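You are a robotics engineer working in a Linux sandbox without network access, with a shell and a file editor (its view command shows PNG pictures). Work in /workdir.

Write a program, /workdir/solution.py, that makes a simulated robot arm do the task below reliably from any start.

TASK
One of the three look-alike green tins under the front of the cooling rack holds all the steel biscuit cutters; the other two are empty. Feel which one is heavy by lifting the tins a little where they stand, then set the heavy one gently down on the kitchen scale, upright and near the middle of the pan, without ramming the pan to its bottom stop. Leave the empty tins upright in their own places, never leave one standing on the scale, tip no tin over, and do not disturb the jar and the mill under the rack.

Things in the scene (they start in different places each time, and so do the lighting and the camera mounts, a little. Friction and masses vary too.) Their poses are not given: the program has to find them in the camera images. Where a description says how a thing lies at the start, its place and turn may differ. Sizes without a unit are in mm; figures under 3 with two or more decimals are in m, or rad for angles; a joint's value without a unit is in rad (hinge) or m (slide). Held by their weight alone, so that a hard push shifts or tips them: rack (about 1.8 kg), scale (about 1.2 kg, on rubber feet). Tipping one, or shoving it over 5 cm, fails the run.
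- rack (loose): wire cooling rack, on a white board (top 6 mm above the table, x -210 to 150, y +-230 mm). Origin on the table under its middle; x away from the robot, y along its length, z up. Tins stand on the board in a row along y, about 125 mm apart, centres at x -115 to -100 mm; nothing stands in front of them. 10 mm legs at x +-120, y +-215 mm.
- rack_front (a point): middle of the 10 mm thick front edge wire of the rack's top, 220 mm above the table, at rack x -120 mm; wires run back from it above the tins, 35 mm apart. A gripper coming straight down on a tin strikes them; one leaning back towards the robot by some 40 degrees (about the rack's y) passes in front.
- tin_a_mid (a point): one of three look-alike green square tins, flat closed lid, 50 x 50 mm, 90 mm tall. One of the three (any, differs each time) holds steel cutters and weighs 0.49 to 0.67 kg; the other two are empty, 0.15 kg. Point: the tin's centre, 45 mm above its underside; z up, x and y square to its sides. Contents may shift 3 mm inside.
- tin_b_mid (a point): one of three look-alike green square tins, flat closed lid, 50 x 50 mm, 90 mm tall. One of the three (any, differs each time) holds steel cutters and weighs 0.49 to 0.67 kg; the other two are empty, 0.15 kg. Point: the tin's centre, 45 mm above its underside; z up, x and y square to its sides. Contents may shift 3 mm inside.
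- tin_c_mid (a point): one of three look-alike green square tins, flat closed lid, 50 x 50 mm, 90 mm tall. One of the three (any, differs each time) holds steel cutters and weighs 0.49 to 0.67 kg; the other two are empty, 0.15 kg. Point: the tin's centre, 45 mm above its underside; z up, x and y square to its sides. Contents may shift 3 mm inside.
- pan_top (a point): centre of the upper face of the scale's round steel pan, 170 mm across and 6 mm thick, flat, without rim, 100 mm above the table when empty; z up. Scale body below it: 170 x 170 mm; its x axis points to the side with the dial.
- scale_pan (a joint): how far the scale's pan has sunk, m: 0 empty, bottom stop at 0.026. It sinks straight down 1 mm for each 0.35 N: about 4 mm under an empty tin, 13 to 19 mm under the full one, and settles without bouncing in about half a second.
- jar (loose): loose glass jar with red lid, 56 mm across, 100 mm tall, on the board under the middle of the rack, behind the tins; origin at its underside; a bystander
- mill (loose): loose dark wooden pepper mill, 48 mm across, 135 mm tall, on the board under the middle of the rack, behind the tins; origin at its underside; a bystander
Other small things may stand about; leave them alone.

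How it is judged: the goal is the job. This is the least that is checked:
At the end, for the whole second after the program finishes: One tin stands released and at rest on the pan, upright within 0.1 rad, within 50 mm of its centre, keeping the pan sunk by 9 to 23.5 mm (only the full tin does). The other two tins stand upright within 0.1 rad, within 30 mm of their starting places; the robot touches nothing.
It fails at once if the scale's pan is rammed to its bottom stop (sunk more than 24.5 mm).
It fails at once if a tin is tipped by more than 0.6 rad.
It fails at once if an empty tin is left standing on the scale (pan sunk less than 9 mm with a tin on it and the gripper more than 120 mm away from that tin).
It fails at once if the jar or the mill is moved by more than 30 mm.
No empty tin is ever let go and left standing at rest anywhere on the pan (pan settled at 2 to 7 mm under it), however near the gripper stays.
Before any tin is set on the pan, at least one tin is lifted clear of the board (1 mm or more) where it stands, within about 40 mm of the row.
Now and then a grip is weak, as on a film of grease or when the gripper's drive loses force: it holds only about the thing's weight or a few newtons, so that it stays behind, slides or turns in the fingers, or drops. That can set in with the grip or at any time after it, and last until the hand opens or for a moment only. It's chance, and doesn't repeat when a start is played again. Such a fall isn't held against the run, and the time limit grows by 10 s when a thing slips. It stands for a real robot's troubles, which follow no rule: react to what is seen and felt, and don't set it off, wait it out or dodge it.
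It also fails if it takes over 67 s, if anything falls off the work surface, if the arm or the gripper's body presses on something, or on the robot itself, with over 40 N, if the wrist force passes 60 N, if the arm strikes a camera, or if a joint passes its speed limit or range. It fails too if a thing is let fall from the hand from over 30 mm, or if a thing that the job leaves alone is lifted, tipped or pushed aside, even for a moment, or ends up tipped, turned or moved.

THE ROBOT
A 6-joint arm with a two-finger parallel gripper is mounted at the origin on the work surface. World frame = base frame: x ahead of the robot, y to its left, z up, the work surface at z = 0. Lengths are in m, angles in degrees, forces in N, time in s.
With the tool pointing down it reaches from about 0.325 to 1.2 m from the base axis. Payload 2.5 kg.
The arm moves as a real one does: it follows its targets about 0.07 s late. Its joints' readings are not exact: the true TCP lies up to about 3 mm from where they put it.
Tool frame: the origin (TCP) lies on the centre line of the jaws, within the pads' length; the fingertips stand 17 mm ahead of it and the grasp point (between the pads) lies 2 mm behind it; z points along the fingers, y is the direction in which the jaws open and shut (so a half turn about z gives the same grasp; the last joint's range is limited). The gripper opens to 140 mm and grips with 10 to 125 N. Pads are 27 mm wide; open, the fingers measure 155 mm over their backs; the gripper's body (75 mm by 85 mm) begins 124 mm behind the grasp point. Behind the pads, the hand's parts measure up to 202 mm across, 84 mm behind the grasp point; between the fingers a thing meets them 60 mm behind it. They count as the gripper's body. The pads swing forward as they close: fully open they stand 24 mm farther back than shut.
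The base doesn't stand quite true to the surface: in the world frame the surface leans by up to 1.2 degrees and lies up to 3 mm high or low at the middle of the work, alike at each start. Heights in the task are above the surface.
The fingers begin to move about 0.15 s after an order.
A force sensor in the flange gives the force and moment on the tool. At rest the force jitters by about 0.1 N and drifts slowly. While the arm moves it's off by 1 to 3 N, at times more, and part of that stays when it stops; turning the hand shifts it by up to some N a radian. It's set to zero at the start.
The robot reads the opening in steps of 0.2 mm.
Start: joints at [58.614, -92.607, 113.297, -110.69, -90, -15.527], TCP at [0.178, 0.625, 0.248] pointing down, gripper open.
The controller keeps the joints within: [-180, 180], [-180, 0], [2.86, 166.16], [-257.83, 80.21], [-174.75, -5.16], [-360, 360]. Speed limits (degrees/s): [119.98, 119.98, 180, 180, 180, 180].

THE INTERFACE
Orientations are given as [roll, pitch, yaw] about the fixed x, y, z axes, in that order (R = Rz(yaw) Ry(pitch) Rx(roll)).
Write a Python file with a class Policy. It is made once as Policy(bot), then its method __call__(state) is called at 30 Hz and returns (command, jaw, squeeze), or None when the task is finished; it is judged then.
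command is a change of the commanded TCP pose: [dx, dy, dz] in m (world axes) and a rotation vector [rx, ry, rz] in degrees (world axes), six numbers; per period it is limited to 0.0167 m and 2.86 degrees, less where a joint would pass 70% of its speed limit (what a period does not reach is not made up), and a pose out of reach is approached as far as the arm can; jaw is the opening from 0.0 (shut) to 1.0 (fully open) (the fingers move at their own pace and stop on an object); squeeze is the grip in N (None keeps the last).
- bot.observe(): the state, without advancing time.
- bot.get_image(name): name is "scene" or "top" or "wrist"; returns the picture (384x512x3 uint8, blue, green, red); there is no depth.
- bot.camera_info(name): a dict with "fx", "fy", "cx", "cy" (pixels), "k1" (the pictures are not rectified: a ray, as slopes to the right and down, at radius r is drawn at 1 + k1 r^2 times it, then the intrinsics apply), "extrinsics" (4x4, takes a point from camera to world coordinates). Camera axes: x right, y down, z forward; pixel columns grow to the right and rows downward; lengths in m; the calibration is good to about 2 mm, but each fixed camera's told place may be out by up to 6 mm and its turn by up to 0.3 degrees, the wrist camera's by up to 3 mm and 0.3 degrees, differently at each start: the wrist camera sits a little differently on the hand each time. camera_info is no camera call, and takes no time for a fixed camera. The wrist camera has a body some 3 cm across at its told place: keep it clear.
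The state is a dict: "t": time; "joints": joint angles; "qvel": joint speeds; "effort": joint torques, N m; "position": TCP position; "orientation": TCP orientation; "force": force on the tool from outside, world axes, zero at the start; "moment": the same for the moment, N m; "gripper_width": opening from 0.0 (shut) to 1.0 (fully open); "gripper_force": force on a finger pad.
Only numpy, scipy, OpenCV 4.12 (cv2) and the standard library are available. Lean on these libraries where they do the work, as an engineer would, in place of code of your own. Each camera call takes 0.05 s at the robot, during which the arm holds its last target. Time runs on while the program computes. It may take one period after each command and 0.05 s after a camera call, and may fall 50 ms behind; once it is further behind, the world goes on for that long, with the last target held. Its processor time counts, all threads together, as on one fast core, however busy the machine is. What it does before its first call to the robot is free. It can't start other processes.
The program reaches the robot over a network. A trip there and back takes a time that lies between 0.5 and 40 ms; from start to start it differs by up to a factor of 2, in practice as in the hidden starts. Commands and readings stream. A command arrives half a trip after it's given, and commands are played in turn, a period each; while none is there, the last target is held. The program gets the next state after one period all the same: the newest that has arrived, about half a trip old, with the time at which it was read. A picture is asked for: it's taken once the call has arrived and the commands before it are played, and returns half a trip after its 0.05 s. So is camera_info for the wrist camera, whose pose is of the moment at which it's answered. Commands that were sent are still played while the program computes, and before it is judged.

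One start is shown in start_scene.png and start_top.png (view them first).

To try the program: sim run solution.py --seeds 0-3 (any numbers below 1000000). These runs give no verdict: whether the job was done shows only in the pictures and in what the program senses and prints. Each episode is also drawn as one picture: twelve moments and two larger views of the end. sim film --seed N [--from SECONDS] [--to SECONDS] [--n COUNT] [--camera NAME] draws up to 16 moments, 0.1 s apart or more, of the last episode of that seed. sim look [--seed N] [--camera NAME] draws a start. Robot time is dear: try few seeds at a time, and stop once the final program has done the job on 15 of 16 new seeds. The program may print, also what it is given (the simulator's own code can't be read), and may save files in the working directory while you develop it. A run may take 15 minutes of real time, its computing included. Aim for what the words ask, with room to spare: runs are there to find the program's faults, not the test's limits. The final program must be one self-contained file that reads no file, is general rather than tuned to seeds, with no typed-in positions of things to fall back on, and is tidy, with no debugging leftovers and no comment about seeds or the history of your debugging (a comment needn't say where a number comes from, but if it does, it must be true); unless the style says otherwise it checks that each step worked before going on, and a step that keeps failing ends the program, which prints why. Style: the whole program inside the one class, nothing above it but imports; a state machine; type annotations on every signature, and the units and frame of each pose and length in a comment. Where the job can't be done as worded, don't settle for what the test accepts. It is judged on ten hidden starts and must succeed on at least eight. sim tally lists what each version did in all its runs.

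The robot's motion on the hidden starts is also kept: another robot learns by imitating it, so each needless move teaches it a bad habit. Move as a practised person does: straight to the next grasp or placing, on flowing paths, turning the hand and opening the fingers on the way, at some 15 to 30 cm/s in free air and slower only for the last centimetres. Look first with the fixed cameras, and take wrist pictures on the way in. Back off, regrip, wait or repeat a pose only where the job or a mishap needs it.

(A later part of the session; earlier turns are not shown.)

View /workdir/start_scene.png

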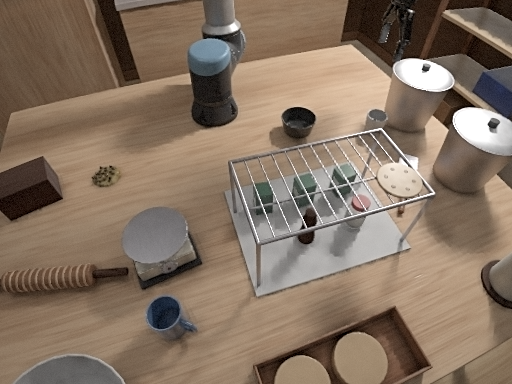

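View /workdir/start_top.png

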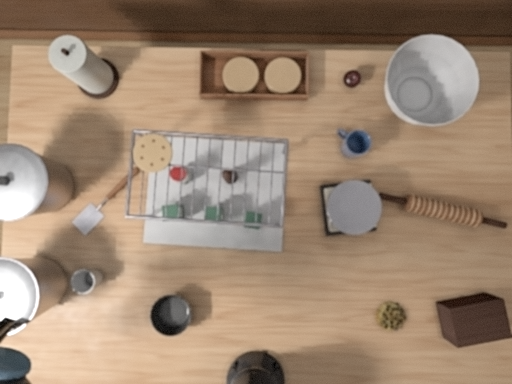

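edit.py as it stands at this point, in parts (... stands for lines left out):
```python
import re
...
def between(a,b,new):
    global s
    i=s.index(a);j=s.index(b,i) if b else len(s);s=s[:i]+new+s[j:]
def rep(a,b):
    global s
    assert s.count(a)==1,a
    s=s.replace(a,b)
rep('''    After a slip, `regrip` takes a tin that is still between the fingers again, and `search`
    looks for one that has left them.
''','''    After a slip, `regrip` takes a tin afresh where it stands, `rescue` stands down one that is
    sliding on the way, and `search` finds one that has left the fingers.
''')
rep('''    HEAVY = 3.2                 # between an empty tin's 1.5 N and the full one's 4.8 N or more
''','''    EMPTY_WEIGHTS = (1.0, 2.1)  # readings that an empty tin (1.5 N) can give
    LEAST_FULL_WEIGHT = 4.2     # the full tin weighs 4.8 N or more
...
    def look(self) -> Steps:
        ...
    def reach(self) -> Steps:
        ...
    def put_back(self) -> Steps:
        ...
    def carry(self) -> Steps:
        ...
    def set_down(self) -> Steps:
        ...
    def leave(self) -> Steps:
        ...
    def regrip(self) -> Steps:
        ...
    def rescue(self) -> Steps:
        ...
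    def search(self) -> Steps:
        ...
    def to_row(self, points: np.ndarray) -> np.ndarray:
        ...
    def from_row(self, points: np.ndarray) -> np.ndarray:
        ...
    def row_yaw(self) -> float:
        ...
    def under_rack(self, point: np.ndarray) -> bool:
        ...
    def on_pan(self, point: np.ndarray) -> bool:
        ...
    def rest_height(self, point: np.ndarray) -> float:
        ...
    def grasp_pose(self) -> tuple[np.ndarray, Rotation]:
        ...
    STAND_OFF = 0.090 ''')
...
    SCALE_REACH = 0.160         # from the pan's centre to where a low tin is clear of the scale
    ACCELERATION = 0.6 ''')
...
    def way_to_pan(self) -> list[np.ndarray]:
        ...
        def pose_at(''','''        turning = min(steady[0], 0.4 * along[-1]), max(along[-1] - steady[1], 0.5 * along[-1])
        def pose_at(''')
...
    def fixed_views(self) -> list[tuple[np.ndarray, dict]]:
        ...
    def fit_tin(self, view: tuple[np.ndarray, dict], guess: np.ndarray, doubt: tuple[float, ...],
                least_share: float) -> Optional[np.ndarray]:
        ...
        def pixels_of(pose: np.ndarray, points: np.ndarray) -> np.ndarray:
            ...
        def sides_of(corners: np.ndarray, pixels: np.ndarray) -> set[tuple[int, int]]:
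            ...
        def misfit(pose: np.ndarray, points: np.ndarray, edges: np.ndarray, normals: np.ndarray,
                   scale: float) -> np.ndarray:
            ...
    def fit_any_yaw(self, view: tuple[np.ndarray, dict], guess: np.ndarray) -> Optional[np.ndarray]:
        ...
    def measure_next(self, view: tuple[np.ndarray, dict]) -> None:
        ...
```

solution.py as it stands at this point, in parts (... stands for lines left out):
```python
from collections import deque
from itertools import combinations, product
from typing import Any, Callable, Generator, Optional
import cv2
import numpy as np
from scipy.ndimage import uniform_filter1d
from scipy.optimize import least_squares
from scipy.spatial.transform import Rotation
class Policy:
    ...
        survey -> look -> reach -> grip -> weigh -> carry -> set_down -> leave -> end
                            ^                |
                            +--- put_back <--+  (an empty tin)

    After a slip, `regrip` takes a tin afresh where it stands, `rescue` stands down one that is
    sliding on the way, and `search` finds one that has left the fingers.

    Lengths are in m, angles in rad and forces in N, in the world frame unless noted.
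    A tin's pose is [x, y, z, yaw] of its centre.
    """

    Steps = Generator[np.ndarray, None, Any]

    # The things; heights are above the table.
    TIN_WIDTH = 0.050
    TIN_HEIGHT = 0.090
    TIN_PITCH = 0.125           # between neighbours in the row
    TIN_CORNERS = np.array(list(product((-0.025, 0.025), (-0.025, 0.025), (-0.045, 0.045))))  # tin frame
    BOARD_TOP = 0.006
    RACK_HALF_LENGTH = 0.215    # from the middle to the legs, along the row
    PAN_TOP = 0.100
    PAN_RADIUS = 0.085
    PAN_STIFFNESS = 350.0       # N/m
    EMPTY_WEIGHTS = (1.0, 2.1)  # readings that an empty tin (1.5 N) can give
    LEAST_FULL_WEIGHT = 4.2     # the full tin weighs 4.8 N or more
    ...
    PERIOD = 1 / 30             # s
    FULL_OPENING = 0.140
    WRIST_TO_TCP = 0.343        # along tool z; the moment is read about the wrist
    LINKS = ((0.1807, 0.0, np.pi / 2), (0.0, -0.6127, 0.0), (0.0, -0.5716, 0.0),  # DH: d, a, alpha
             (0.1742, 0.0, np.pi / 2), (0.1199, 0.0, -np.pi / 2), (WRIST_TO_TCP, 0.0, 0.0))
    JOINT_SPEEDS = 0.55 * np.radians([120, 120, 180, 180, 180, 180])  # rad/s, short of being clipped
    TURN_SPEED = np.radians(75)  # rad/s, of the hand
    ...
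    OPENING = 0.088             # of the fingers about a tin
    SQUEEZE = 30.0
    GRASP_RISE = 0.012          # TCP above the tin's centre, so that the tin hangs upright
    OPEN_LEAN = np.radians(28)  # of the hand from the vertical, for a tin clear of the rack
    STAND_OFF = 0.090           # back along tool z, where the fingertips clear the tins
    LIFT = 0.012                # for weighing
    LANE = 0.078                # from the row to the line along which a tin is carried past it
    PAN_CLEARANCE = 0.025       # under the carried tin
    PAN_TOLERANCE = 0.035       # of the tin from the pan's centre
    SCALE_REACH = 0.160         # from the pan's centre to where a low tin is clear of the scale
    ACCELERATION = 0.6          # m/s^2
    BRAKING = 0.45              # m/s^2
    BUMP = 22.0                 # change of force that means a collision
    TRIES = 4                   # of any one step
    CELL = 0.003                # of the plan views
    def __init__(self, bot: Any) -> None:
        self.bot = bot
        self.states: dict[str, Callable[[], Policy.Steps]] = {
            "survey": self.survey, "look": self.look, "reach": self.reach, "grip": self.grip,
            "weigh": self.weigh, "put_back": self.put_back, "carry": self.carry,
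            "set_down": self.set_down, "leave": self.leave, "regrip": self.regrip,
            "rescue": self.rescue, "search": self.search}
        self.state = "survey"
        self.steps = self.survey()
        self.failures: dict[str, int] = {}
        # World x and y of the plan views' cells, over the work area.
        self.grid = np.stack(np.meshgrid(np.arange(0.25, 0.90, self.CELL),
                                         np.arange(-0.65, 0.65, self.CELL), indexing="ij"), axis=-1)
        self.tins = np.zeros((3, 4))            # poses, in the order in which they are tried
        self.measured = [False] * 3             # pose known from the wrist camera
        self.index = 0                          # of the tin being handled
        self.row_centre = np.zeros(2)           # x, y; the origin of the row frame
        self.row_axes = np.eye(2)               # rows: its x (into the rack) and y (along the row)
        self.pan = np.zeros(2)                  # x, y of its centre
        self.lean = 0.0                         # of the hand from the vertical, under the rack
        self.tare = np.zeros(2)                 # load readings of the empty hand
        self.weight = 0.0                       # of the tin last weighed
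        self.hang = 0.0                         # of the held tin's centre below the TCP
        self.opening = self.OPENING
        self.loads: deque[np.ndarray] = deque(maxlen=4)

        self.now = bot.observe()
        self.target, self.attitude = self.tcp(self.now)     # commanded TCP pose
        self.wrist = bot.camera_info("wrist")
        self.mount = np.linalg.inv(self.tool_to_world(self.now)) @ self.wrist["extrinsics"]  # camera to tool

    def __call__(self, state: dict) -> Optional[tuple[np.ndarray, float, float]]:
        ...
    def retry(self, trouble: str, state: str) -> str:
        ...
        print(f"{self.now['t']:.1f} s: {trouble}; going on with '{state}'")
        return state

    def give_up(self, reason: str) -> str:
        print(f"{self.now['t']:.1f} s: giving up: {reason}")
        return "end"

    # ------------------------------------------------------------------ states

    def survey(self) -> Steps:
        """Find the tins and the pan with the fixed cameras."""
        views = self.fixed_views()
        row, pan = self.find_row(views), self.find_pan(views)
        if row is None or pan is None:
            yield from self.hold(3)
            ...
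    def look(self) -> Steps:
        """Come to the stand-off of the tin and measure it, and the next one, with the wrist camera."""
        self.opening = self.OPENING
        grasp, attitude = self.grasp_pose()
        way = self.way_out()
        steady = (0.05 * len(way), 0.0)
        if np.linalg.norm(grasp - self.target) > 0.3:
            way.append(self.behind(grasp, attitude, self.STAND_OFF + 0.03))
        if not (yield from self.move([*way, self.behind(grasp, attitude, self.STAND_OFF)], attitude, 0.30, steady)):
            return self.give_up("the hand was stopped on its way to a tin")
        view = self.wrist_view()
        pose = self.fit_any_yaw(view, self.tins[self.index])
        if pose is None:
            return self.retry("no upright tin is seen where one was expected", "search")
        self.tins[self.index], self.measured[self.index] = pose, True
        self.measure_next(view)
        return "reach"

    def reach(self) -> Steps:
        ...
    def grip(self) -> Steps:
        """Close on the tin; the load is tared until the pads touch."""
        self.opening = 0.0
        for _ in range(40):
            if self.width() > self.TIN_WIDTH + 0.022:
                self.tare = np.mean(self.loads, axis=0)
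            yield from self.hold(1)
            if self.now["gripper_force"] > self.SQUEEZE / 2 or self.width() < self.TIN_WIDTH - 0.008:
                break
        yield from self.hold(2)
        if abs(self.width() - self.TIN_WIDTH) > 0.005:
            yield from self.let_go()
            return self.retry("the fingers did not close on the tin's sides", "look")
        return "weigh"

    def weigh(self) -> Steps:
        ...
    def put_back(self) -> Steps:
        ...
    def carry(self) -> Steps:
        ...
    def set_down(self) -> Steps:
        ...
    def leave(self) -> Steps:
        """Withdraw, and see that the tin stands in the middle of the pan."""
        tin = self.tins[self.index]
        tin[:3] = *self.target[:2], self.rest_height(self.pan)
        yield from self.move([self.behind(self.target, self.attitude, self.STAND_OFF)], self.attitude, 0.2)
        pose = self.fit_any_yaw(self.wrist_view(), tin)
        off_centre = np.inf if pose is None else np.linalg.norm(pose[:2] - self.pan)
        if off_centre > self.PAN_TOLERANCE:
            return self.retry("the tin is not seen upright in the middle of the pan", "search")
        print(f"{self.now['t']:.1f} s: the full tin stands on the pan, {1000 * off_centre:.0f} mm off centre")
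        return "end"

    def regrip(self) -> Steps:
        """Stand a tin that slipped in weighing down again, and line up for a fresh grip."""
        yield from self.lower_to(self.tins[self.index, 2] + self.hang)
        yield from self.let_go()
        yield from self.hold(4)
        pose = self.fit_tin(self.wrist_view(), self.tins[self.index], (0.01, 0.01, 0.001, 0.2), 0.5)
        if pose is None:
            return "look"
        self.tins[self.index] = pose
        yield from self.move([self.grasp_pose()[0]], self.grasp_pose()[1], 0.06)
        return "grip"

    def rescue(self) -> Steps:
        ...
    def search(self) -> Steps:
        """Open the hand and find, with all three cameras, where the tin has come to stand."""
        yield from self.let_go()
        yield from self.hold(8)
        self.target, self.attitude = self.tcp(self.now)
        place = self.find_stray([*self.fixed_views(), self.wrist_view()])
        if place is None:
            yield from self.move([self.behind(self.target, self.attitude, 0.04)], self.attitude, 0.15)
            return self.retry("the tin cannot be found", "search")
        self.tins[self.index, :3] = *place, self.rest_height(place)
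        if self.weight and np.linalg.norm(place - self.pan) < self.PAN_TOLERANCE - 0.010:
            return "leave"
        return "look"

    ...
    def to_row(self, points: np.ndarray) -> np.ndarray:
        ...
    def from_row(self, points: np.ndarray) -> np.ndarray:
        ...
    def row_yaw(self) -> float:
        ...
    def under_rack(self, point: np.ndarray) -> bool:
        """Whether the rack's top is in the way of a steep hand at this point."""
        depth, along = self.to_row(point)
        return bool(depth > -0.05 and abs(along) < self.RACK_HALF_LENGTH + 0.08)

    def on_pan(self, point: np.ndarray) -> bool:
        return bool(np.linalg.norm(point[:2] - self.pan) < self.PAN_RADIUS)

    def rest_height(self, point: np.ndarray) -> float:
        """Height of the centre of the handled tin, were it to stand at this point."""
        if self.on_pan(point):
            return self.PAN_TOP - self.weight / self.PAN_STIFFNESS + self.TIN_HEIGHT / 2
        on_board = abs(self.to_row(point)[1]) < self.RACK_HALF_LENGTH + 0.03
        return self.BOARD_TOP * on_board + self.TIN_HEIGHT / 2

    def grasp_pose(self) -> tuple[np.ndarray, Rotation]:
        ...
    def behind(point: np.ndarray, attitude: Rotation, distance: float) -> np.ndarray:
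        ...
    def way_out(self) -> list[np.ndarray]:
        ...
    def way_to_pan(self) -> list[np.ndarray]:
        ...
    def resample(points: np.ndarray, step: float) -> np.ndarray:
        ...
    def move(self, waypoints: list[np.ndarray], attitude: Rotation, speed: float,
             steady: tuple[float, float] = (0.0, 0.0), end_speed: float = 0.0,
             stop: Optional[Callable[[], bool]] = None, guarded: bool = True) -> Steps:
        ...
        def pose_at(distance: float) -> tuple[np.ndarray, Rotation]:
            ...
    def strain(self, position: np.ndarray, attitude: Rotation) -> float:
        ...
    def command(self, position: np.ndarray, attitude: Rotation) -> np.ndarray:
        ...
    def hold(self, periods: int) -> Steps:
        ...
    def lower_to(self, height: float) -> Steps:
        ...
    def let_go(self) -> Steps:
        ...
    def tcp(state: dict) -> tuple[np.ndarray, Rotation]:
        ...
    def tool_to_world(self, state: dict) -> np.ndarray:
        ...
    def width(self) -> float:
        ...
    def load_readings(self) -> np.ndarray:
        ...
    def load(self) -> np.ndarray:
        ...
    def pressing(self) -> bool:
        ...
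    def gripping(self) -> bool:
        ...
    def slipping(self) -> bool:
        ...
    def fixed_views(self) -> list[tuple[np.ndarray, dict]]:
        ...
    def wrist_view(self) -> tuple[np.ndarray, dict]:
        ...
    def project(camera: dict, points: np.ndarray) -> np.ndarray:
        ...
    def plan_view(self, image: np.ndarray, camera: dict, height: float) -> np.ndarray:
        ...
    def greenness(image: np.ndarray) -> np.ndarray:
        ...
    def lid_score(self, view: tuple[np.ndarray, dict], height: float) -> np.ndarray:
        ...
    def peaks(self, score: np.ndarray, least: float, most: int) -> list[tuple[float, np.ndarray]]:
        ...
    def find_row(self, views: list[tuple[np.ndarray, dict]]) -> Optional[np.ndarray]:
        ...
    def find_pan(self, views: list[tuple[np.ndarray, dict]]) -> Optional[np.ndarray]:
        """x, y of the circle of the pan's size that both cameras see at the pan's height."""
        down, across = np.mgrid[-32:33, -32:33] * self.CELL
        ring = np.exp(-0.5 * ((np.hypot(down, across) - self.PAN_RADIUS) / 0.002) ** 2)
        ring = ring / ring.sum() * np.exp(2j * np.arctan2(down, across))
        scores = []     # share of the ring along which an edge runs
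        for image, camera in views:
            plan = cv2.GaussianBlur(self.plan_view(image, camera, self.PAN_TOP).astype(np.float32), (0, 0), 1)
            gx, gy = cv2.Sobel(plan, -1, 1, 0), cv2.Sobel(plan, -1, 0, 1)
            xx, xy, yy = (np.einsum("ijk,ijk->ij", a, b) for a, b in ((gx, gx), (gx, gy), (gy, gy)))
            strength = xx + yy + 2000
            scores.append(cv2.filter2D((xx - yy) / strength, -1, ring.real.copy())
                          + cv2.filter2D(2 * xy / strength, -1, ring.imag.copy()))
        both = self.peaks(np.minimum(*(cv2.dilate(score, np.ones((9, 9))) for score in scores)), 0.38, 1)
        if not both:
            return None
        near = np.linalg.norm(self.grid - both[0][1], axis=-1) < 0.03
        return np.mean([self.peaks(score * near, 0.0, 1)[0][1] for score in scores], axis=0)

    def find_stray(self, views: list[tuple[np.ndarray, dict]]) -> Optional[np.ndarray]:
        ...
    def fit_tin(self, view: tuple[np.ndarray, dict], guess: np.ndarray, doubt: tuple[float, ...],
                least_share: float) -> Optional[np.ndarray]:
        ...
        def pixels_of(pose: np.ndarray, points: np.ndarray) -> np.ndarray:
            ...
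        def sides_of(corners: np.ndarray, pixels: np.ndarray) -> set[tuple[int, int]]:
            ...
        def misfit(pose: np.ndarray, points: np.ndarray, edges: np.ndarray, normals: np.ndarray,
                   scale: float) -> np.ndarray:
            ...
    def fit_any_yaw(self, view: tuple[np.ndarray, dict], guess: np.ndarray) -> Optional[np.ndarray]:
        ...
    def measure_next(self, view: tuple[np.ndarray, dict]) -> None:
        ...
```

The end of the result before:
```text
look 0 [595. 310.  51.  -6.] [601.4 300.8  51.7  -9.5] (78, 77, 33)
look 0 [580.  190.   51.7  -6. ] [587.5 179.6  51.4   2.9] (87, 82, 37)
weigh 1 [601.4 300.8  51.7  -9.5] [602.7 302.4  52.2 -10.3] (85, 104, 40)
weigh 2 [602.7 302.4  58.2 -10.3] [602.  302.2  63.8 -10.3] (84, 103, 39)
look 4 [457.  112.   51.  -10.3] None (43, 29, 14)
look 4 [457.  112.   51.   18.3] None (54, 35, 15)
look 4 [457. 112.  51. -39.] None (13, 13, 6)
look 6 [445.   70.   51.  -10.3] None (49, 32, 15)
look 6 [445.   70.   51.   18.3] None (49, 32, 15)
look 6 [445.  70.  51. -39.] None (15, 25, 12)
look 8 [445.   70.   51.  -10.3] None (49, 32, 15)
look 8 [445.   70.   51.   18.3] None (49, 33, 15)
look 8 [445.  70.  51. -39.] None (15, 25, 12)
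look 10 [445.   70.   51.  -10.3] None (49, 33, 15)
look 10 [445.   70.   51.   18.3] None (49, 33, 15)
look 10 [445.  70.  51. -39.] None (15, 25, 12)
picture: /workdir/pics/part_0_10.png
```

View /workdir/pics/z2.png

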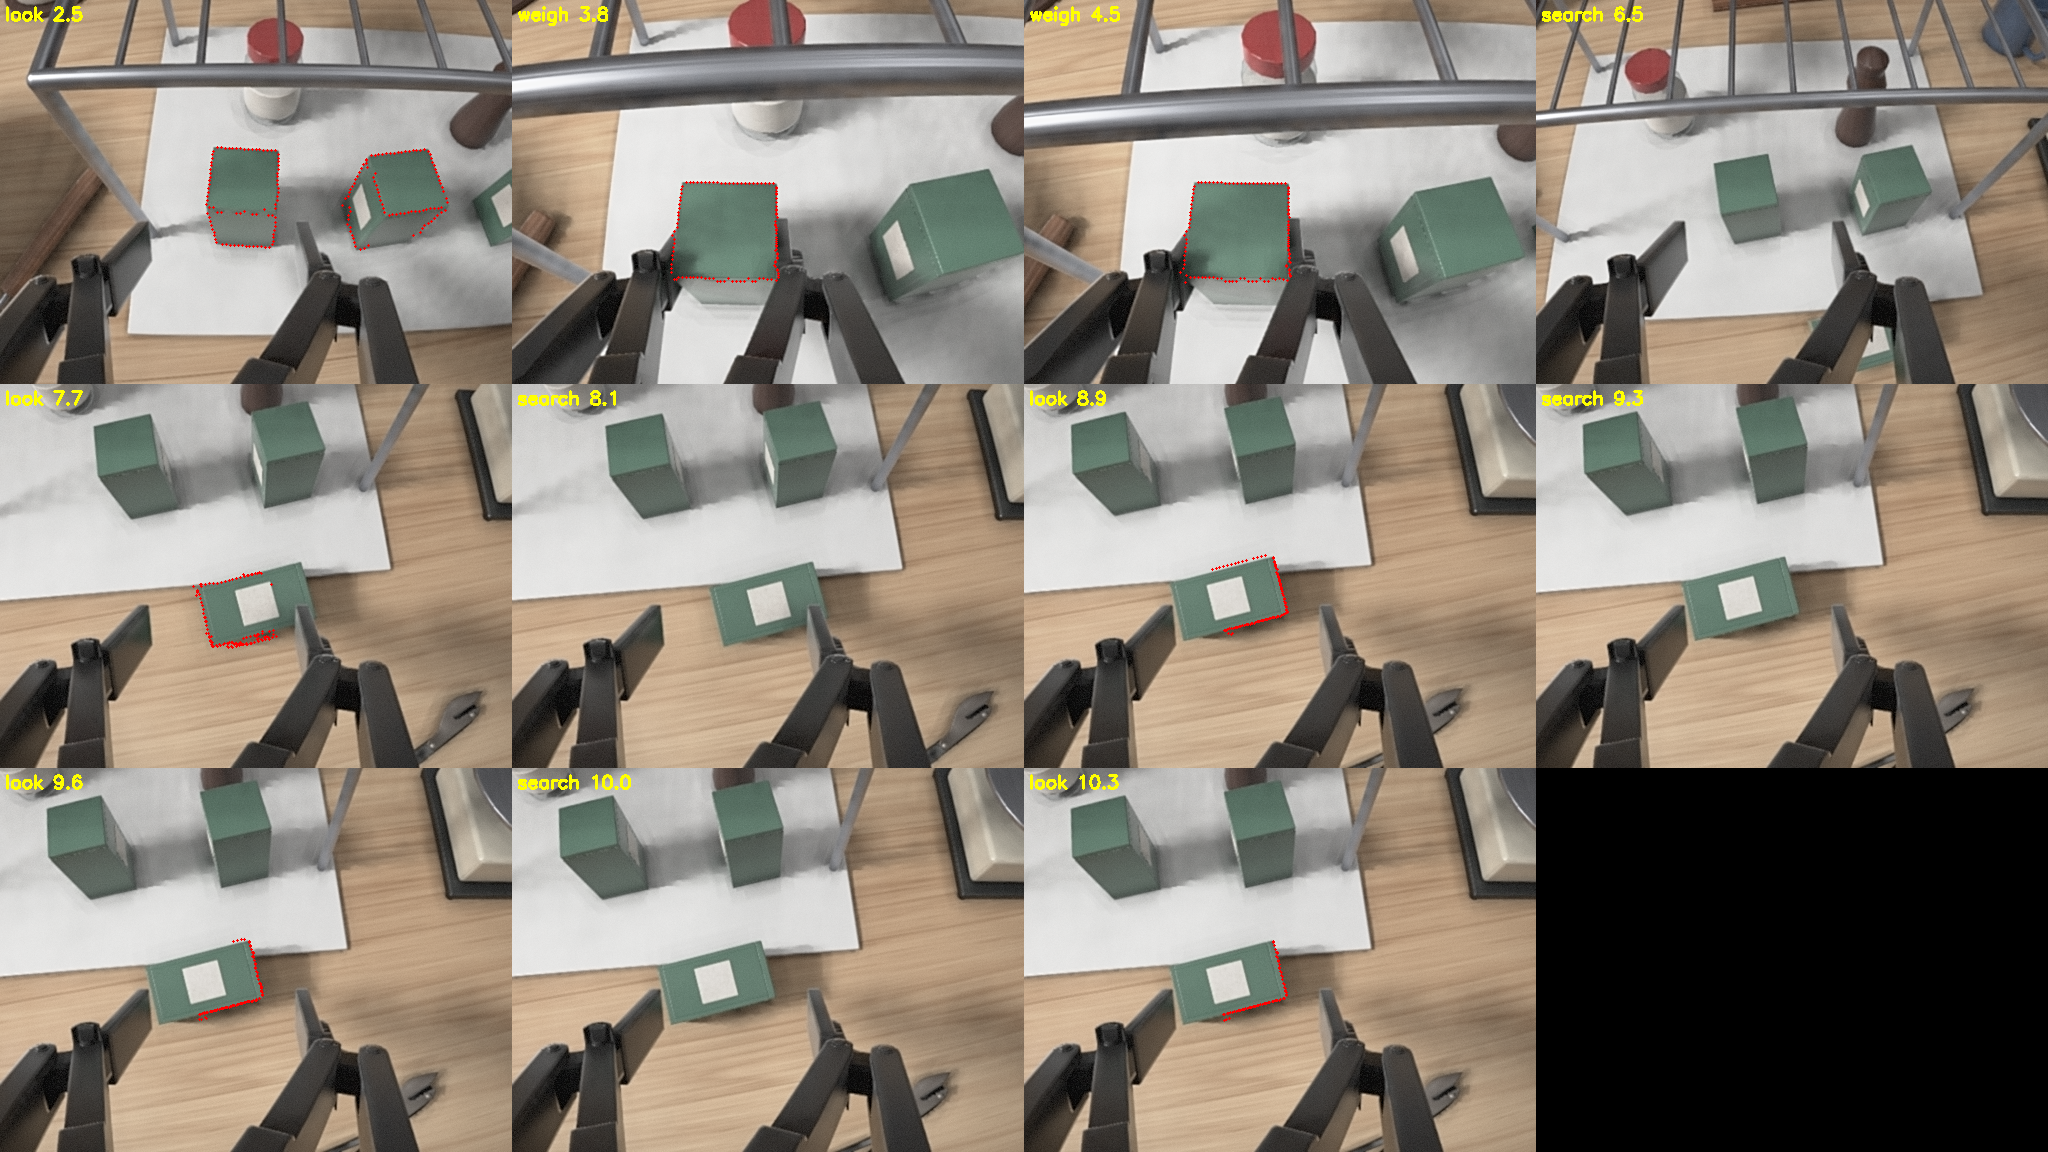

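```bash
cd /workdir; cat > edit2.py <<'E'
exec(open('edit.py').read().split("rep('''    After")[0])
s=re.sub(r'        self\.dbg = .*\n','',s)
rep('''            return self.retry("no upright tin is seen where one was expected", "search")
''','''            return self.retry("the tin is not seen standing upright", "search")
        if self.delivered(pose):
            return self.finish(pose)
''')
between("        pose = self.fit_any_yaw(self.wrist_view(), tin)","    def regrip",'''        pose = self.fit_any_yaw(self.wrist_view(), tin)
        if pose is None or not self.delivered(pose):
            return self.retry("the tin is not seen upright in the middle of the pan", "search")
        return self.finish(pose)

''')
rep('''        if self.weight and np.linalg.norm(place - self.pan) < self.PAN_TOLERANCE - 0.010:
            return "leave"
''','')
rep('''    # ------------------------------------------------------------------ states
''','''    def finish(self, pose: np.ndarray) -> str:
        off_centre = np.linalg.norm(pose[:2] - self.pan)
        print(f"{self.now['t']:.1f} s: the full tin stands on the pan, {1000 * off_centre:.0f} mm off centre")
        return "end"

    # ------------------------------------------------------------------ states
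''')
rep('''    def rest_height(''','''    def delivered(self, pose: np.ndarray) -> bool:
        """Whether the handled tin has been felt to be full and, at this pose, is in the middle of the pan."""
        return self.weight > 0 and bool(np.linalg.norm(pose[:2] - self.pan) < self.PAN_TOLERANCE)

    def rest_height(''')
rep("self.width() < self.TIN_WIDTH - 0.008:\n                break","self.width() < self.TIN_WIDTH + 0.001:\n                break")
rep("# of the tin last weighed","# of the full tin, once it has been felt")
rep("for score in scores)), 0.38, 1)","for score in scores)), 0.3, 1)")
rep("    Lengths are in m, angles in rad and forces in N, in the world frame unless noted.\n    A tin's pose is [x, y, z, yaw] of its centre.\n",
"    Lengths are in m, angles in rad and forces in N, in the world frame unless noted.\n    A tin's pose is [x, y, z, yaw] of its centre; a TCP pose is a position and a tool-to-world\n    rotation (`attitude`). A view is a picture with its camera's calibration.\n")
open('solution.py','w').write(s)
E
python3 edit2.py
t(){ (cat solution.py tail.py; echo "MODE,WHERE,DELAY='$1','$2',$3"; cat fault.py) > devf.py; echo "== $*"; sim run devf.py --seeds $4-$4 | grep -v '^1 run'; }
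t weak carry 2.7 10; t drop carry 3.2 9; t weak carry 1.3 7; cat solution.py
```

```text
== weak carry 2.7 10
seed 10: ran (12.53 s, 0.07 s of it while the program computed)
  peaks (forces smoothed over 0.04 s; joint_speed as a share of its limit): {'wrist_N': 7.06, 'joint_speed': 0.44}
  printed:
    4.5 s: tin 1 is full, 0.52 kg
    7.3 s: the tin slipped or was knocked on the way; going on with 'rescue'
    11.2 s: the full tin stands on the pan, 2 mm off centre
    log 12 lean 38.0 max elbow 157.9
seed 10 drawn, picture: /workdir/pics/film_30_10.png
== drop carry 3.2 9
seed 9: ran (10.52 s, 0.07 s of it while the program computed)
  peaks (forces smoothed over 0.04 s; joint_speed as a share of its limit): {'wrist_N': 6.96, 'joint_speed': 0.4}
  printed:
    4.5 s: tin 1 is full, 0.59 kg
    9.1 s: the full tin stands on the pan, 3 mm off centre
    log 13 lean 38.0 max elbow 156.6
seed 9 drawn, picture: /workdir/pics/film_31_9.png
== weak carry 1.3 7
seed 7: ran (23.63 s, 0.15 s of it while the program computed)
  peaks (forces smoothed over 0.04 s; joint_speed as a share of its limit): {'wrist_N': 16.59, 'joint_speed': 0.59}
  printed:
    4.4 s: tin 1 is empty, 0.16 kg
    8.2 s: tin 2 is empty, 0.17 kg
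    11.7 s: tin 3 is full, 0.65 kg
    13.1 s: the tin slipped or was knocked on the way; going on with 'rescue'
    18.5 s: tin 3 is full, 0.64 kg
    22.2 s: the full tin stands on the pan, 1 mm off centre
    log 14 lean 38.0 max elbow 162.5
seed 7 drawn, picture: /workdir/pics/film_32_7.png
from collections import deque
from itertools import combinations, product
from typing import Any, Callable, Generator, Optional

import cv2
import numpy as np
from scipy.ndimage import uniform_filter1d
from scipy.optimize import least_squares
from scipy.spatial.transform import Rotation


class Policy:
    """Finds the heavy tin by lifting the tins in turn, and stands it on the scale.

    A state machine. Each state is a generator that yields one command per period and returns
    the name of the next state:

        survey -> look -> reach -> grip -> weigh -> carry -> set_down -> leave -> end
                            ^                |
                            +--- put_back <--+  (an empty tin)

    After a slip, `regrip` takes a tin afresh where it stands, `rescue` stands down one that is
    sliding on the way, and `search` finds one that has left the fingers.

    Lengths are in m, angles in rad and forces in N, in the world frame unless noted.
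    A tin's pose is [x, y, z, yaw] of its centre; a TCP pose is a position and a tool-to-world
    rotation (`attitude`). A view is a picture with its camera's calibration.
    """

    Steps = Generator[np.ndarray, None, Any]

    # The things; heights are above the table.
    TIN_WIDTH = 0.050
    TIN_HEIGHT = 0.090
    TIN_PITCH = 0.125           # between neighbours in the row
    TIN_CORNERS = np.array(list(product((-0.025, 0.025), (-0.025, 0.025), (-0.045, 0.045))))  # tin frame
    BOARD_TOP = 0.006
    RACK_HALF_LENGTH = 0.215    # from the middle to the legs, along the row
    PAN_TOP = 0.100
    PAN_RADIUS = 0.085
    PAN_STIFFNESS = 350.0       # N/m
    EMPTY_WEIGHTS = (1.0, 2.1)  # readings that an empty tin (1.5 N) can give
    LEAST_FULL_WEIGHT = 4.2     # the full tin weighs 4.8 N or more

    # The robot.
    PERIOD = 1 / 30             # s
    FULL_OPENING = 0.140
    WRIST_TO_TCP = 0.343        # along tool z; the moment is read about the wrist
    LINKS = ((0.1807, 0.0, np.pi / 2), (0.0, -0.6127, 0.0), (0.0, -0.5716, 0.0),  # DH: d, a, alpha
             (0.1742, 0.0, np.pi / 2), (0.1199, 0.0, -np.pi / 2), (WRIST_TO_TCP, 0.0, 0.0))
    JOINT_SPEEDS = 0.55 * np.radians([120, 120, 180, 180, 180, 180])  # rad/s, short of being clipped
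    TURN_SPEED = np.radians(75)  # rad/s, of the hand

    # The way of working.
    OPENING = 0.088             # of the fingers about a tin
    SQUEEZE = 30.0
    GRASP_RISE = 0.012          # TCP above the tin's centre, so that the tin hangs upright
    OPEN_LEAN = np.radians(28)  # of the hand from the vertical, for a tin clear of the rack
    STAND_OFF = 0.090           # back along tool z, where the fingertips clear the tins
    LIFT = 0.012                # for weighing
    LANE = 0.078                # from the row to the line along which a tin is carried past it
    PAN_CLEARANCE = 0.025       # under the carried tin
    PAN_TOLERANCE = 0.035       # of the tin from the pan's centre
    SCALE_REACH = 0.160         # from the pan's centre to where a low tin is clear of the scale
    ACCELERATION = 0.6          # m/s^2
    BRAKING = 0.45              # m/s^2
    BUMP = 22.0                 # change of force that means a collision
    TRIES = 4                   # of any one step
    CELL = 0.003                # of the plan views

    def __init__(self, bot: Any) -> None:
        self.bot = bot
        self.states: dict[str, Callable[[], Policy.Steps]] = {
            "survey": self.survey, "look": self.look, "reach": self.reach, "grip": self.grip,
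            "weigh": self.weigh, "put_back": self.put_back, "carry": self.carry,
            "set_down": self.set_down, "leave": self.leave, "regrip": self.regrip,
            "rescue": self.rescue, "search": self.search}
        self.state = "survey"
        self.steps = self.survey()
        self.failures: dict[str, int] = {}
        # World x and y of the plan views' cells, over the work area.
        self.grid = np.stack(np.meshgrid(np.arange(0.25, 0.90, self.CELL),
                                         np.arange(-0.65, 0.65, self.CELL), indexing="ij"), axis=-1)
        self.tins = np.zeros((3, 4))            # poses, in the order in which they are tried
        self.measured = [False] * 3             # pose known from the wrist camera
        self.index = 0                          # of the tin being handled
        self.row_centre = np.zeros(2)           # x, y; the origin of the row frame
        self.row_axes = np.eye(2)               # rows: its x (into the rack) and y (along the row)
        self.pan = np.zeros(2)                  # x, y of its centre
        self.lean = 0.0                         # of the hand from the vertical, under the rack
        self.tare = np.zeros(2)                 # load readings of the empty hand
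        self.weight = 0.0                       # of the full tin, once it has been felt
        self.hang = 0.0                         # of the held tin's centre below the TCP
        self.opening = self.OPENING
        self.loads: deque[np.ndarray] = deque(maxlen=4)

        self.now = bot.observe()
        self.target, self.attitude = self.tcp(self.now)     # commanded TCP pose
        self.wrist = bot.camera_info("wrist")
        self.mount = np.linalg.inv(self.tool_to_world(self.now)) @ self.wrist["extrinsics"]  # camera to tool

    def __call__(self, state: dict) -> Optional[tuple[np.ndarray, float, float]]:
        self.now = state
        self.loads.append(self.load_readings())
        while self.state != "end":
            try:
                return next(self.steps), self.opening / self.FULL_OPENING, self.SQUEEZE
            except StopIteration as finished:
                self.state = finished.value
                if self.state != "end":
                    self.steps = self.states[self.state]()
        return None

    def retry(self, trouble: str, state: str) -> str:
        """The state that deals with a trouble, or the end if that trouble keeps coming back."""
        self.failures[trouble] = self.failures.get(trouble, 0) + 1
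        if self.failures[trouble] >= self.TRIES:
            return self.give_up(f"{trouble}, {self.TRIES} times")
        print(f"{self.now['t']:.1f} s: {trouble}; going on with '{state}'")
        return state

    def give_up(self, reason: str) -> str:
        print(f"{self.now['t']:.1f} s: giving up: {reason}")
        return "end"

    def finish(self, pose: np.ndarray) -> str:
        off_centre = np.linalg.norm(pose[:2] - self.pan)
        print(f"{self.now['t']:.1f} s: the full tin stands on the pan, {1000 * off_centre:.0f} mm off centre")
        return "end"

    # ------------------------------------------------------------------ states

    def survey(self) -> Steps:
        """Find the tins and the pan with the fixed cameras."""
        views = self.fixed_views()
        row, pan = self.find_row(views), self.find_pan(views)
        if row is None or pan is None:
            yield from self.hold(3)
            return self.retry("the tins or the pan cannot be seen", "survey")
        self.pan = pan
        left = (row[0] - row[2]) / np.linalg.norm(row[0] - row[2])
        self.row_centre, self.row_axes = row.mean(axis=0), np.array([(left[1], -left[0]), left])
        self.tins[:, :2] = row
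        self.tins[:, 2:] = self.BOARD_TOP + self.TIN_HEIGHT / 2, self.row_yaw()
        # A rack close to the base allows less lean: the wrist must keep 0.21 m from the base axis.
        lane = self.from_row(np.linspace((-self.LANE, -self.RACK_HALF_LENGTH), (-self.LANE, self.TIN_PITCH), 12))
        room = np.linalg.norm(lane, axis=1).min() - 0.21
        self.lean = np.arcsin(np.clip(room / self.WRIST_TO_TCP, *np.sin(np.radians([33, 38]))))
        return "look"

    def look(self) -> Steps:
        """Come to the stand-off of the tin and measure it, and the next one, with the wrist camera."""
        self.opening = self.OPENING
        grasp, attitude = self.grasp_pose()
        way = self.way_out()
        steady = (0.05 * len(way), 0.0)
        if np.linalg.norm(grasp - self.target) > 0.3:
            way.append(self.behind(grasp, attitude, self.STAND_OFF + 0.03))
        if not (yield from self.move([*way, self.behind(grasp, attitude, self.STAND_OFF)], attitude, 0.30, steady)):
            return self.give_up("the hand was stopped on its way to a tin")
        view = self.wrist_view()
        pose = self.fit_any_yaw(view, self.tins[self.index])
        if pose is None:
            return self.retry("the tin is not seen standing upright", "search")
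        if self.delivered(pose):
            return self.finish(pose)
        self.tins[self.index], self.measured[self.index] = pose, True
        self.measure_next(view)
        return "reach"

    def reach(self) -> Steps:
        """Slide the open fingers in beside the tin, under the rack's front wire."""
        grasp, attitude = self.grasp_pose()
        way = self.way_out()
        steady = (0.05 * len(way), 0.045)
        way.append(self.behind(grasp, attitude, self.STAND_OFF if way else 0.06))
        if (yield from self.move([*way, grasp], attitude, 0.24, steady)):
            return "grip"
        yield from self.move([self.behind(self.target, self.attitude, 0.04)], self.attitude, 0.1, guarded=False)
        return self.retry("the fingers struck something", "look")

    def grip(self) -> Steps:
        """Close on the tin; the load is tared until the pads touch."""
        self.opening = 0.0
        for _ in range(40):
            if self.width() > self.TIN_WIDTH + 0.022:
                self.tare = np.mean(self.loads, axis=0)
            yield from self.hold(1)
            if self.now["gripper_force"] > self.SQUEEZE / 2 or self.width() < self.TIN_WIDTH + 0.001:
                break
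        yield from self.hold(2)
        if abs(self.width() - self.TIN_WIDTH) > 0.005:
            yield from self.let_go()
            return self.retry("the fingers did not close on the tin's sides", "look")
        return "weigh"

    def weigh(self) -> Steps:
        """Lift the tin a little, see that it came along, and read its weight."""
        tin = self.tins[self.index]
        standing = self.fit_tin(self.wrist_view(), tin, (0.004, 0.004, 0.001, 0.1), 0.4)
        if standing is not None:
            tin[:] = standing
        start = self.target
        self.hang = start[2] - tin[2]
        lift = self.LIFT + self.on_pan(tin) * self.weight / self.PAN_STIFFNESS
        if not (yield from self.move([start + (0, 0, lift)], self.attitude, 0.08)):
            yield from self.move([start], self.attitude, 0.05, guarded=False)
            yield from self.let_go()
            return self.retry("the hand caught on something when lifting", "look")
        yield from self.hold(7)
        weight = self.load()[1]
        view = self.wrist_view()
        lifted = self.fit_tin(view, tin + (0, 0, lift / 2, 0), (0.002, 0.001, 0.02, 0.05), 0.4)
        slid = 0.0 if lifted is None else tin[2] + lift - lifted[2]
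        if slid > 0.004:
            self.hang += min(slid, lift)
        elif weight > self.LEAST_FULL_WEIGHT and self.gripping():
            print(f"{self.now['t']:.1f} s: tin {self.index + 1} is full, {weight / 9.81:.2f} kg")
            self.weight = weight
            return "carry"
        elif self.EMPTY_WEIGHTS[0] < weight < self.EMPTY_WEIGHTS[1]:
            print(f"{self.now['t']:.1f} s: tin {self.index + 1} is empty, {weight / 9.81:.2f} kg")
            self.measure_next(view)
            return "put_back"
        return self.retry(f"tin {self.index + 1} slipped when lifted", "regrip")

    def put_back(self) -> Steps:
        """Stand an empty tin in its place again and turn to the next."""
        yield from self.lower_to(self.tins[self.index, 2] + self.hang)
        yield from self.let_go()
        self.index = (self.index + 1) % 3
        if self.index == 0:
            return self.retry("no tin felt heavy", "look")
        return "reach" if self.measured[self.index] else "look"

    def carry(self) -> Steps:
        """Draw the tin out from under the rack and swing it over the pan."""
        if (yield from self.move(self.way_to_pan(), self.attitude, 0.22, end_speed=0.035, stop=self.slipping)):
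            return "set_down"
        if np.linalg.norm(self.target[:2] - self.pan) < self.PAN_TOLERANCE:
            return "set_down"
        return self.retry("the tin slipped or was knocked on the way", "rescue")

    def set_down(self) -> Steps:
        """Follow the pan down until its spring bears the tin."""
        lowest = self.rest_height(self.pan) + self.hang - 0.015
        while self.target[2] > lowest:
            to_sink = self.load().min() / self.PAN_STIFFNESS
            if to_sink < 0.003:
                yield from self.let_go()
                return "leave"
            speed = np.clip(4.0 * to_sink, 0.015, 0.035)
            yield self.command(self.target - (0, 0, speed * self.PERIOD), self.attitude)
        return self.give_up("the pan was not felt under the tin")

    def leave(self) -> Steps:
        """Withdraw, and see that the tin stands in the middle of the pan."""
        tin = self.tins[self.index]
        tin[:3] = *self.target[:2], self.rest_height(self.pan)
        yield from self.move([self.behind(self.target, self.attitude, self.STAND_OFF)], self.attitude, 0.2)
        pose = self.fit_any_yaw(self.wrist_view(), tin)
        if pose is None or not self.delivered(pose):
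            return self.retry("the tin is not seen upright in the middle of the pan", "search")
        return self.finish(pose)

    def regrip(self) -> Steps:
< truncated lines 296-434 >
...urn = self.attitude, (attitude * self.attitude.inv()).as_rotvec()
        turning = min(steady[0], 0.4 * along[-1]), max(along[-1] - steady[1], 0.5 * along[-1])

        def pose_at(distance: float) -> tuple[np.ndarray, Rotation]:
            share = np.interp(distance, turning, (0.0, 1.0))
            return (np.array([np.interp(distance, along, column) for column in path.T]),
                    Rotation.from_rotvec(turn * share ** 2 * (3 - 2 * share)) * first)

        force, deadline, done, pace = self.now["force"], self.now["t"] + 10.0, 0.0, 0.0
        while done < along[-1] - 1e-6:
            bumped = guarded and np.linalg.norm(self.now["force"] - force) > self.BUMP
            if bumped or self.now["t"] > deadline or (stop is not None and stop()):
                return False
            left = along[-1] - done
            pace = min(speed, pace + self.ACCELERATION * self.PERIOD, left / self.PERIOD,
                       np.sqrt(end_speed ** 2 + 2 * self.BRAKING * max(left - pace * self.PERIOD / 2, left / 4)))
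            while (strain := self.strain(*pose_at(done + pace * self.PERIOD))) > 1.0:
                pace *= 0.98 / strain
            done += pace * self.PERIOD
            yield self.command(*pose_at(done))
        return True

    def strain(self, position: np.ndarray, attitude: Rotation) -> float:
        """Largest share of a speed allowance that a one-period step to this TCP pose would use."""
        frames = [np.diag([-1.0, -1.0, 1.0, 1.0])]      # link to world
        for angle, (d, a, alpha) in zip(np.radians(self.now["joints"]), self.LINKS):
            c, s, ca, sa = np.cos(angle), np.sin(angle), np.cos(alpha), np.sin(alpha)
            frames.append(frames[-1] @ [[c, -s * ca, s * sa, a * c], [s, c * ca, -c * sa, a * s],
                                        [0, sa, ca, d], [0, 0, 0, 1]])
        axes, origins = np.array(frames)[:-1, :3, 2], np.array(frames)[:, :3, 3]
        jacobian = np.vstack([np.cross(axes, origins[-1] - origins[:-1]).T, axes.T])
        twist = np.r_[position - self.target, (attitude * self.attitude.inv()).as_rotvec()] / self.PERIOD
        return max(np.abs(np.linalg.solve(jacobian, twist) / self.JOINT_SPEEDS).max(),
                   np.linalg.norm(twist[3:]) / self.TURN_SPEED)

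    def command(self, position: np.ndarray, attitude: Rotation) -> np.ndarray:
        """The change (m, degrees) that takes the commanded TCP pose to the given one."""
        change = np.r_[position - self.target, (attitude * self.attitude.inv()).as_rotvec(degrees=True)]
        self.target, self.attitude = position, attitude
        return change

    def hold(self, periods: int) -> Steps:
        for _ in range(periods):
            yield np.zeros(6)

    def lower_to(self, height: float) -> Steps:
        """Lower the TCP to `height`, or until the held tin presses on its support."""
        yield from self.move([np.r_[self.target[:2], height]], self.attitude, 0.035, stop=self.pressing)

    def let_go(self) -> Steps:
        self.opening = self.OPENING
        for _ in range(30):
            if self.width() > self.TIN_WIDTH + 0.012:
                break
            yield from self.hold(1)

    # ------------------------------------------------------------------ touch

    @staticmethod
    def tcp(state: dict) -> tuple[np.ndarray, Rotation]:
        return np.array(state["position"]), Rotation.from_euler("xyz", state["orientation"], degrees=True)

    def tool_to_world(self, state: dict) -> np.ndarray:
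        position, attitude = self.tcp(state)
        return np.block([[attitude.as_matrix(), position[:, None]], [np.zeros(3), 1.0]])

    def width(self) -> float:
        return self.now["gripper_width"] * self.FULL_OPENING

    def load_readings(self) -> np.ndarray:
        """Untared downward load at the TCP: by the force, and by the quieter moment of the leaning hand."""
        lever = np.cross(self.attitude.apply((0, 0, self.WRIST_TO_TCP)), (0, 0, -1))
        return np.array([-self.now["force"][2], self.now["moment"] @ lever / max(lever @ lever, 0.01)])

    def load(self) -> np.ndarray:
        """Weight that hangs in the fingers, by the force and by the moment."""
        return np.mean(self.loads, axis=0) - self.tare

    def pressing(self) -> bool:
        return bool((self.loads[-1] - self.tare).max() < -3.0)

    def gripping(self) -> bool:
        return self.now["gripper_force"] > self.SQUEEZE / 2 and abs(self.width() - self.TIN_WIDTH) < 0.005

    def slipping(self) -> bool:
        return not self.gripping() or self.load()[1] < 0.55 * self.weight

    # ------------------------------------------------------------------ sight

    def fixed_views(self) -> list[tuple[np.ndarray, dict]]:
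        return [(self.bot.get_image(name), self.bot.camera_info(name)) for name in ("top", "scene")]

    def wrist_view(self) -> tuple[np.ndarray, dict]:
        """A wrist picture and the camera's calibration at that moment."""
        before = self.tool_to_world(self.bot.observe())
        image = self.bot.get_image("wrist")
        tool = self.tool_to_world(self.bot.observe())
        tool[:3, 3] = (tool[:3, 3] + before[:3, 3]) / 2
        return image, {**self.wrist, "extrinsics": tool @ self.mount}

    @staticmethod
    def project(camera: dict, points: np.ndarray) -> np.ndarray:
        """Pixels (column, row) of world points."""
        local = (points - camera["extrinsics"][:3, 3]) @ camera["extrinsics"][:3, :3]
        slopes = np.clip(local[..., :2] / np.maximum(local[..., 2:], 1e-3), -1.3, 1.3)
        slopes = slopes * (1 + camera["k1"] * (slopes ** 2).sum(axis=-1, keepdims=True))
        return slopes * (camera["fx"], camera["fy"]) + (camera["cx"], camera["cy"])

    def plan_view(self, image: np.ndarray, camera: dict, height: float) -> np.ndarray:
        """The picture resampled on the grid, in the level plane at `height`."""
        pixels = self.project(camera, np.dstack([self.grid, np.full(self.grid.shape[:2], height)]))
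        return cv2.remap(image, pixels.astype(np.float32), None, cv2.INTER_LINEAR)

    @staticmethod
    def greenness(image: np.ndarray) -> np.ndarray:
        """From 0 to 1 for the tins' paint, whatever the colour of the light."""
        blue, green, red = cv2.split(cv2.GaussianBlur(image.astype(np.float32), (0, 0), 0.8))
        total = blue + green + red + 30
        excess = (2 * green - red - blue) / total
        excess -= np.median(excess[::6, ::6])
        return np.clip(excess / 0.09 - 0.2, 0, 1) * (green - red > -0.02 * total)

    def lid_score(self, view: tuple[np.ndarray, dict], height: float) -> np.ndarray:
        """For each cell, how green a tin-sized square about it is in the plane at `height`."""
        size = round(self.TIN_WIDTH / self.CELL)
        return np.maximum(cv2.blur(self.plan_view(self.greenness(view[0]), view[1], height), (size, size)), 0)

    def peaks(self, score: np.ndarray, least: float, most: int) -> list[tuple[float, np.ndarray]]:
        """Score and x, y of up to `most` separate maxima of a plan view, best first."""
        score, found = score.copy(), []
        while len(found) < most and score.max() > least:
            _, value, _, cell = cv2.minMaxLoc(score)
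            found.append((value, self.grid[cell[1], cell[0]]))
            cv2.circle(score, cell, round(0.07 / self.CELL), 0, -1)
        return found

    def find_row(self, views: list[tuple[np.ndarray, dict]]) -> Optional[np.ndarray]:
        """x, y of three evenly spaced green things that both cameras see, from the robot's left to its right."""
        top, scene = views
        lid = self.BOARD_TOP + self.TIN_HEIGHT
        # The slanting view shows the sides too, so its patch is centred below the lid.
        score = np.sqrt(self.lid_score(top, lid) * self.lid_score(scene, lid - 0.025))
        for three in combinations(self.peaks(score, 0.02, 6), 3):
            row = np.array([place for _, place in three])
            row = row[np.argsort(-row[:, 1])]
            gaps = np.diff(row, axis=0)
            if (np.abs(np.linalg.norm(gaps, axis=1) - self.TIN_PITCH).max() < 0.035
                    and np.linalg.norm(gaps[0] - gaps[1]) < 0.06):
                return row
        return None

    def find_pan(self, views: list[tuple[np.ndarray, dict]]) -> Optional[np.ndarray]:
        """x, y of the circle of the pan's size that both cameras see at the pan's height."""
        down, across = np.mgrid[-32:33, -32:33] * self.CELL
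        ring = np.exp(-0.5 * ((np.hypot(down, across) - self.PAN_RADIUS) / 0.002) ** 2)
        ring = ring / ring.sum() * np.exp(2j * np.arctan2(down, across))
        scores = []     # share of the ring along which an edge runs
        for image, camera in views:
            plan = cv2.GaussianBlur(self.plan_view(image, camera, self.PAN_TOP).astype(np.float32), (0, 0), 1)
            gx, gy = cv2.Sobel(plan, -1, 1, 0), cv2.Sobel(plan, -1, 0, 1)
            xx, xy, yy = (np.einsum("ijk,ijk->ij", a, b) for a, b in ((gx, gx), (gx, gy), (gy, gy)))
            strength = xx + yy + 2000
            scores.append(cv2.filter2D((xx - yy) / strength, -1, ring.real.copy())
                          + cv2.filter2D(2 * xy / strength, -1, ring.imag.copy()))
        both = self.peaks(np.minimum(*(cv2.dilate(score, np.ones((9, 9))) for score in scores)), 0.3, 1)
        if not both:
            return None
        near = np.linalg.norm(self.grid - both[0][1], axis=-1) < 0.03
        return np.mean([self.peaks(score * near, 0.0, 1)[0][1] for score in scores], axis=0)

    def find_stray(self, views: list[tuple[np.ndarray, dict]]) -> Optional[np.ndarray]:
        """x, y of the green thing, other than the two tins left standing, that at least two cameras see."""
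        low, high = (np.median([self.lid_score(view, height) for view in views], axis=0)
                     for height in (self.TIN_HEIGHT - 0.01, self.rest_height(self.pan) + self.TIN_HEIGHT / 2 - 0.01))
        score = np.where(np.linalg.norm(self.grid - self.pan, axis=-1) < self.PAN_RADIUS, high, low)
        for other in np.delete(self.tins, self.index, axis=0):
            score[np.linalg.norm(self.grid - other[:2], axis=-1) < 0.055] = 0.0
        found = self.peaks(score, 0.08, 1)
        return found[0][1] if found else None

    def fit_tin(self, view: tuple[np.ndarray, dict], guess: np.ndarray, doubt: tuple[float, ...],
                least_share: float) -> Optional[np.ndarray]:
        """Pose of the upright tin whose edges match a wrist picture, near `guess` give or take `doubt`.

        None if less than `least_share` of the lid's rim is matched.
        """
        image, camera = view
        green = self.greenness(image)
        grey = cv2.cvtColor(image, cv2.COLOR_BGR2GRAY).astype(np.float32)
        light = np.log(cv2.GaussianBlur(grey, (0, 0), 0.7) + 10)
        lid = np.flatnonzero(self.TIN_CORNERS[:, 2] > 0)

        def pixels_of(pose: np.ndarray, points: np.ndarray) -> np.ndarray:
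            cos, sin = np.cos(pose[3]), np.sin(pose[3])
            return self.project(camera, points @ [[cos, sin, 0], [-sin, cos, 0], [0, 0, 1]] + pose[:3])

        def sides_of(corners: np.ndarray, pixels: np.ndarray) -> set[tuple[int, int]]:
            hull = corners[cv2.convexHull(pixels[corners].astype(np.float32), returnPoints=False)[:, 0]]
            return set(zip(hull, np.roll(hull, -1)))

        def misfit(pose: np.ndarray, points: np.ndarray, edges: np.ndarray, normals: np.ndarray,
                   scale: float) -> np.ndarray:
            gaps = ((pixels_of(pose, points) - edges) * normals).sum(axis=1)
            return np.r_[scale * np.arcsinh(gaps / scale), 2 * (pose - guess) / doubt]

        pose = np.array(guess)
        for reach in (int(min(8 + 800 * doubt[0], 24)), 8, 4, 3):   # pixels searched to either side of an edge
            corners = pixels_of(pose, self.TIN_CORNERS)
            outline, rim = sides_of(np.arange(8), corners), sides_of(lid, corners)
            sides = sorted(outline | rim)
            spans = np.array([corners[b] - corners[a] for a, b in sides])
            lengths = np.linalg.norm(spans, axis=1)
            counts = (lengths / 4).astype(int)
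            points = np.vstack([np.linspace(self.TIN_CORNERS[a], self.TIN_CORNERS[b], count + 2)[1:-1]
                                for (a, b), count in zip(sides, counts)])
            normals = np.repeat(spans[:, ::-1] * (1, -1) / lengths[:, None], counts, axis=0)
            outer, on_rim = (np.repeat([side in kind for side in sides], counts) for kind in (outline, rim))
            offsets = np.arange(-reach - 5, reach + 5.1, 0.5)
            rays = (pixels_of(pose, points)[:, None] + normals[:, None] * offsets[:, None]).astype(np.float32)
            shade, paint = (cv2.remap(channel, rays, None, cv2.INTER_LINEAR, borderValue=np.nan)
                            for channel in (light, green))
            # An edge is a step in brightness with green paint inside it, and less outside if on the outline.
            inside, outside = paint[:, :-20], paint[:, 20:]
            painted = (inside > 0.1) & ((outside < 0.7 * inside) | ~outer[:, None])
            steps = np.nan_to_num(np.abs(shade[:, 12:-8] - shade[:, 8:-12]) * painted)
            seen = (steps.max(axis=1) > 0.04) & (outer | (reach <= 8))
            if seen.sum() < 15:
                return None
            edges = rays[np.arange(len(rays)), steps.argmax(axis=1) + 10]
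            fit = least_squares(misfit, pose, x_scale=(1, 1, 1, 20), max_nfev=8,
                                args=(points[seen], edges[seen], normals[seen], reach / 6))
            pose = fit.x
        matched = np.flatnonzero(seen)[np.abs(fit.fun[:-4]) < 0.9]
        pinned = np.linalg.eigvalsh(normals[matched].T @ normals[matched])[0] > 10      # in both directions
        return pose if pinned and on_rim[matched].sum() >= least_share * on_rim.sum() else None

    def fit_any_yaw(self, view: tuple[np.ndarray, dict], guess: np.ndarray) -> Optional[np.ndarray]:
        """Pose of an upright tin in full view, roughly at `guess`, with the yaw closest to the row's."""
        for turn in (0.0, 0.5, -0.5):
            pose = self.fit_tin(view, guess + (0, 0, 0, turn), (0.03, 0.03, 0.006, 0.5), 0.62)
            if pose is not None and abs(pose[2] - guess[2]) < 0.015:
                pose[3] = self.row_yaw() + (pose[3] - self.row_yaw() + np.pi / 4) % (np.pi / 2) - np.pi / 4
                return pose
        return None

    def measure_next(self, view: tuple[np.ndarray, dict]) -> None:
        """Measure the next tin of the row, if the wrist picture shows enough of it."""
        following = self.index + 1
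        if following < 3 and not self.measured[following]:
            self.tins[following, 2] = self.tins[self.index, 2]
            pose = self.fit_tin(view, self.tins[following], (0.03, 0.03, 0.001, 0.5), 0.55)
            if pose is not None:
                self.tins[following], self.measured[following] = pose, True
```

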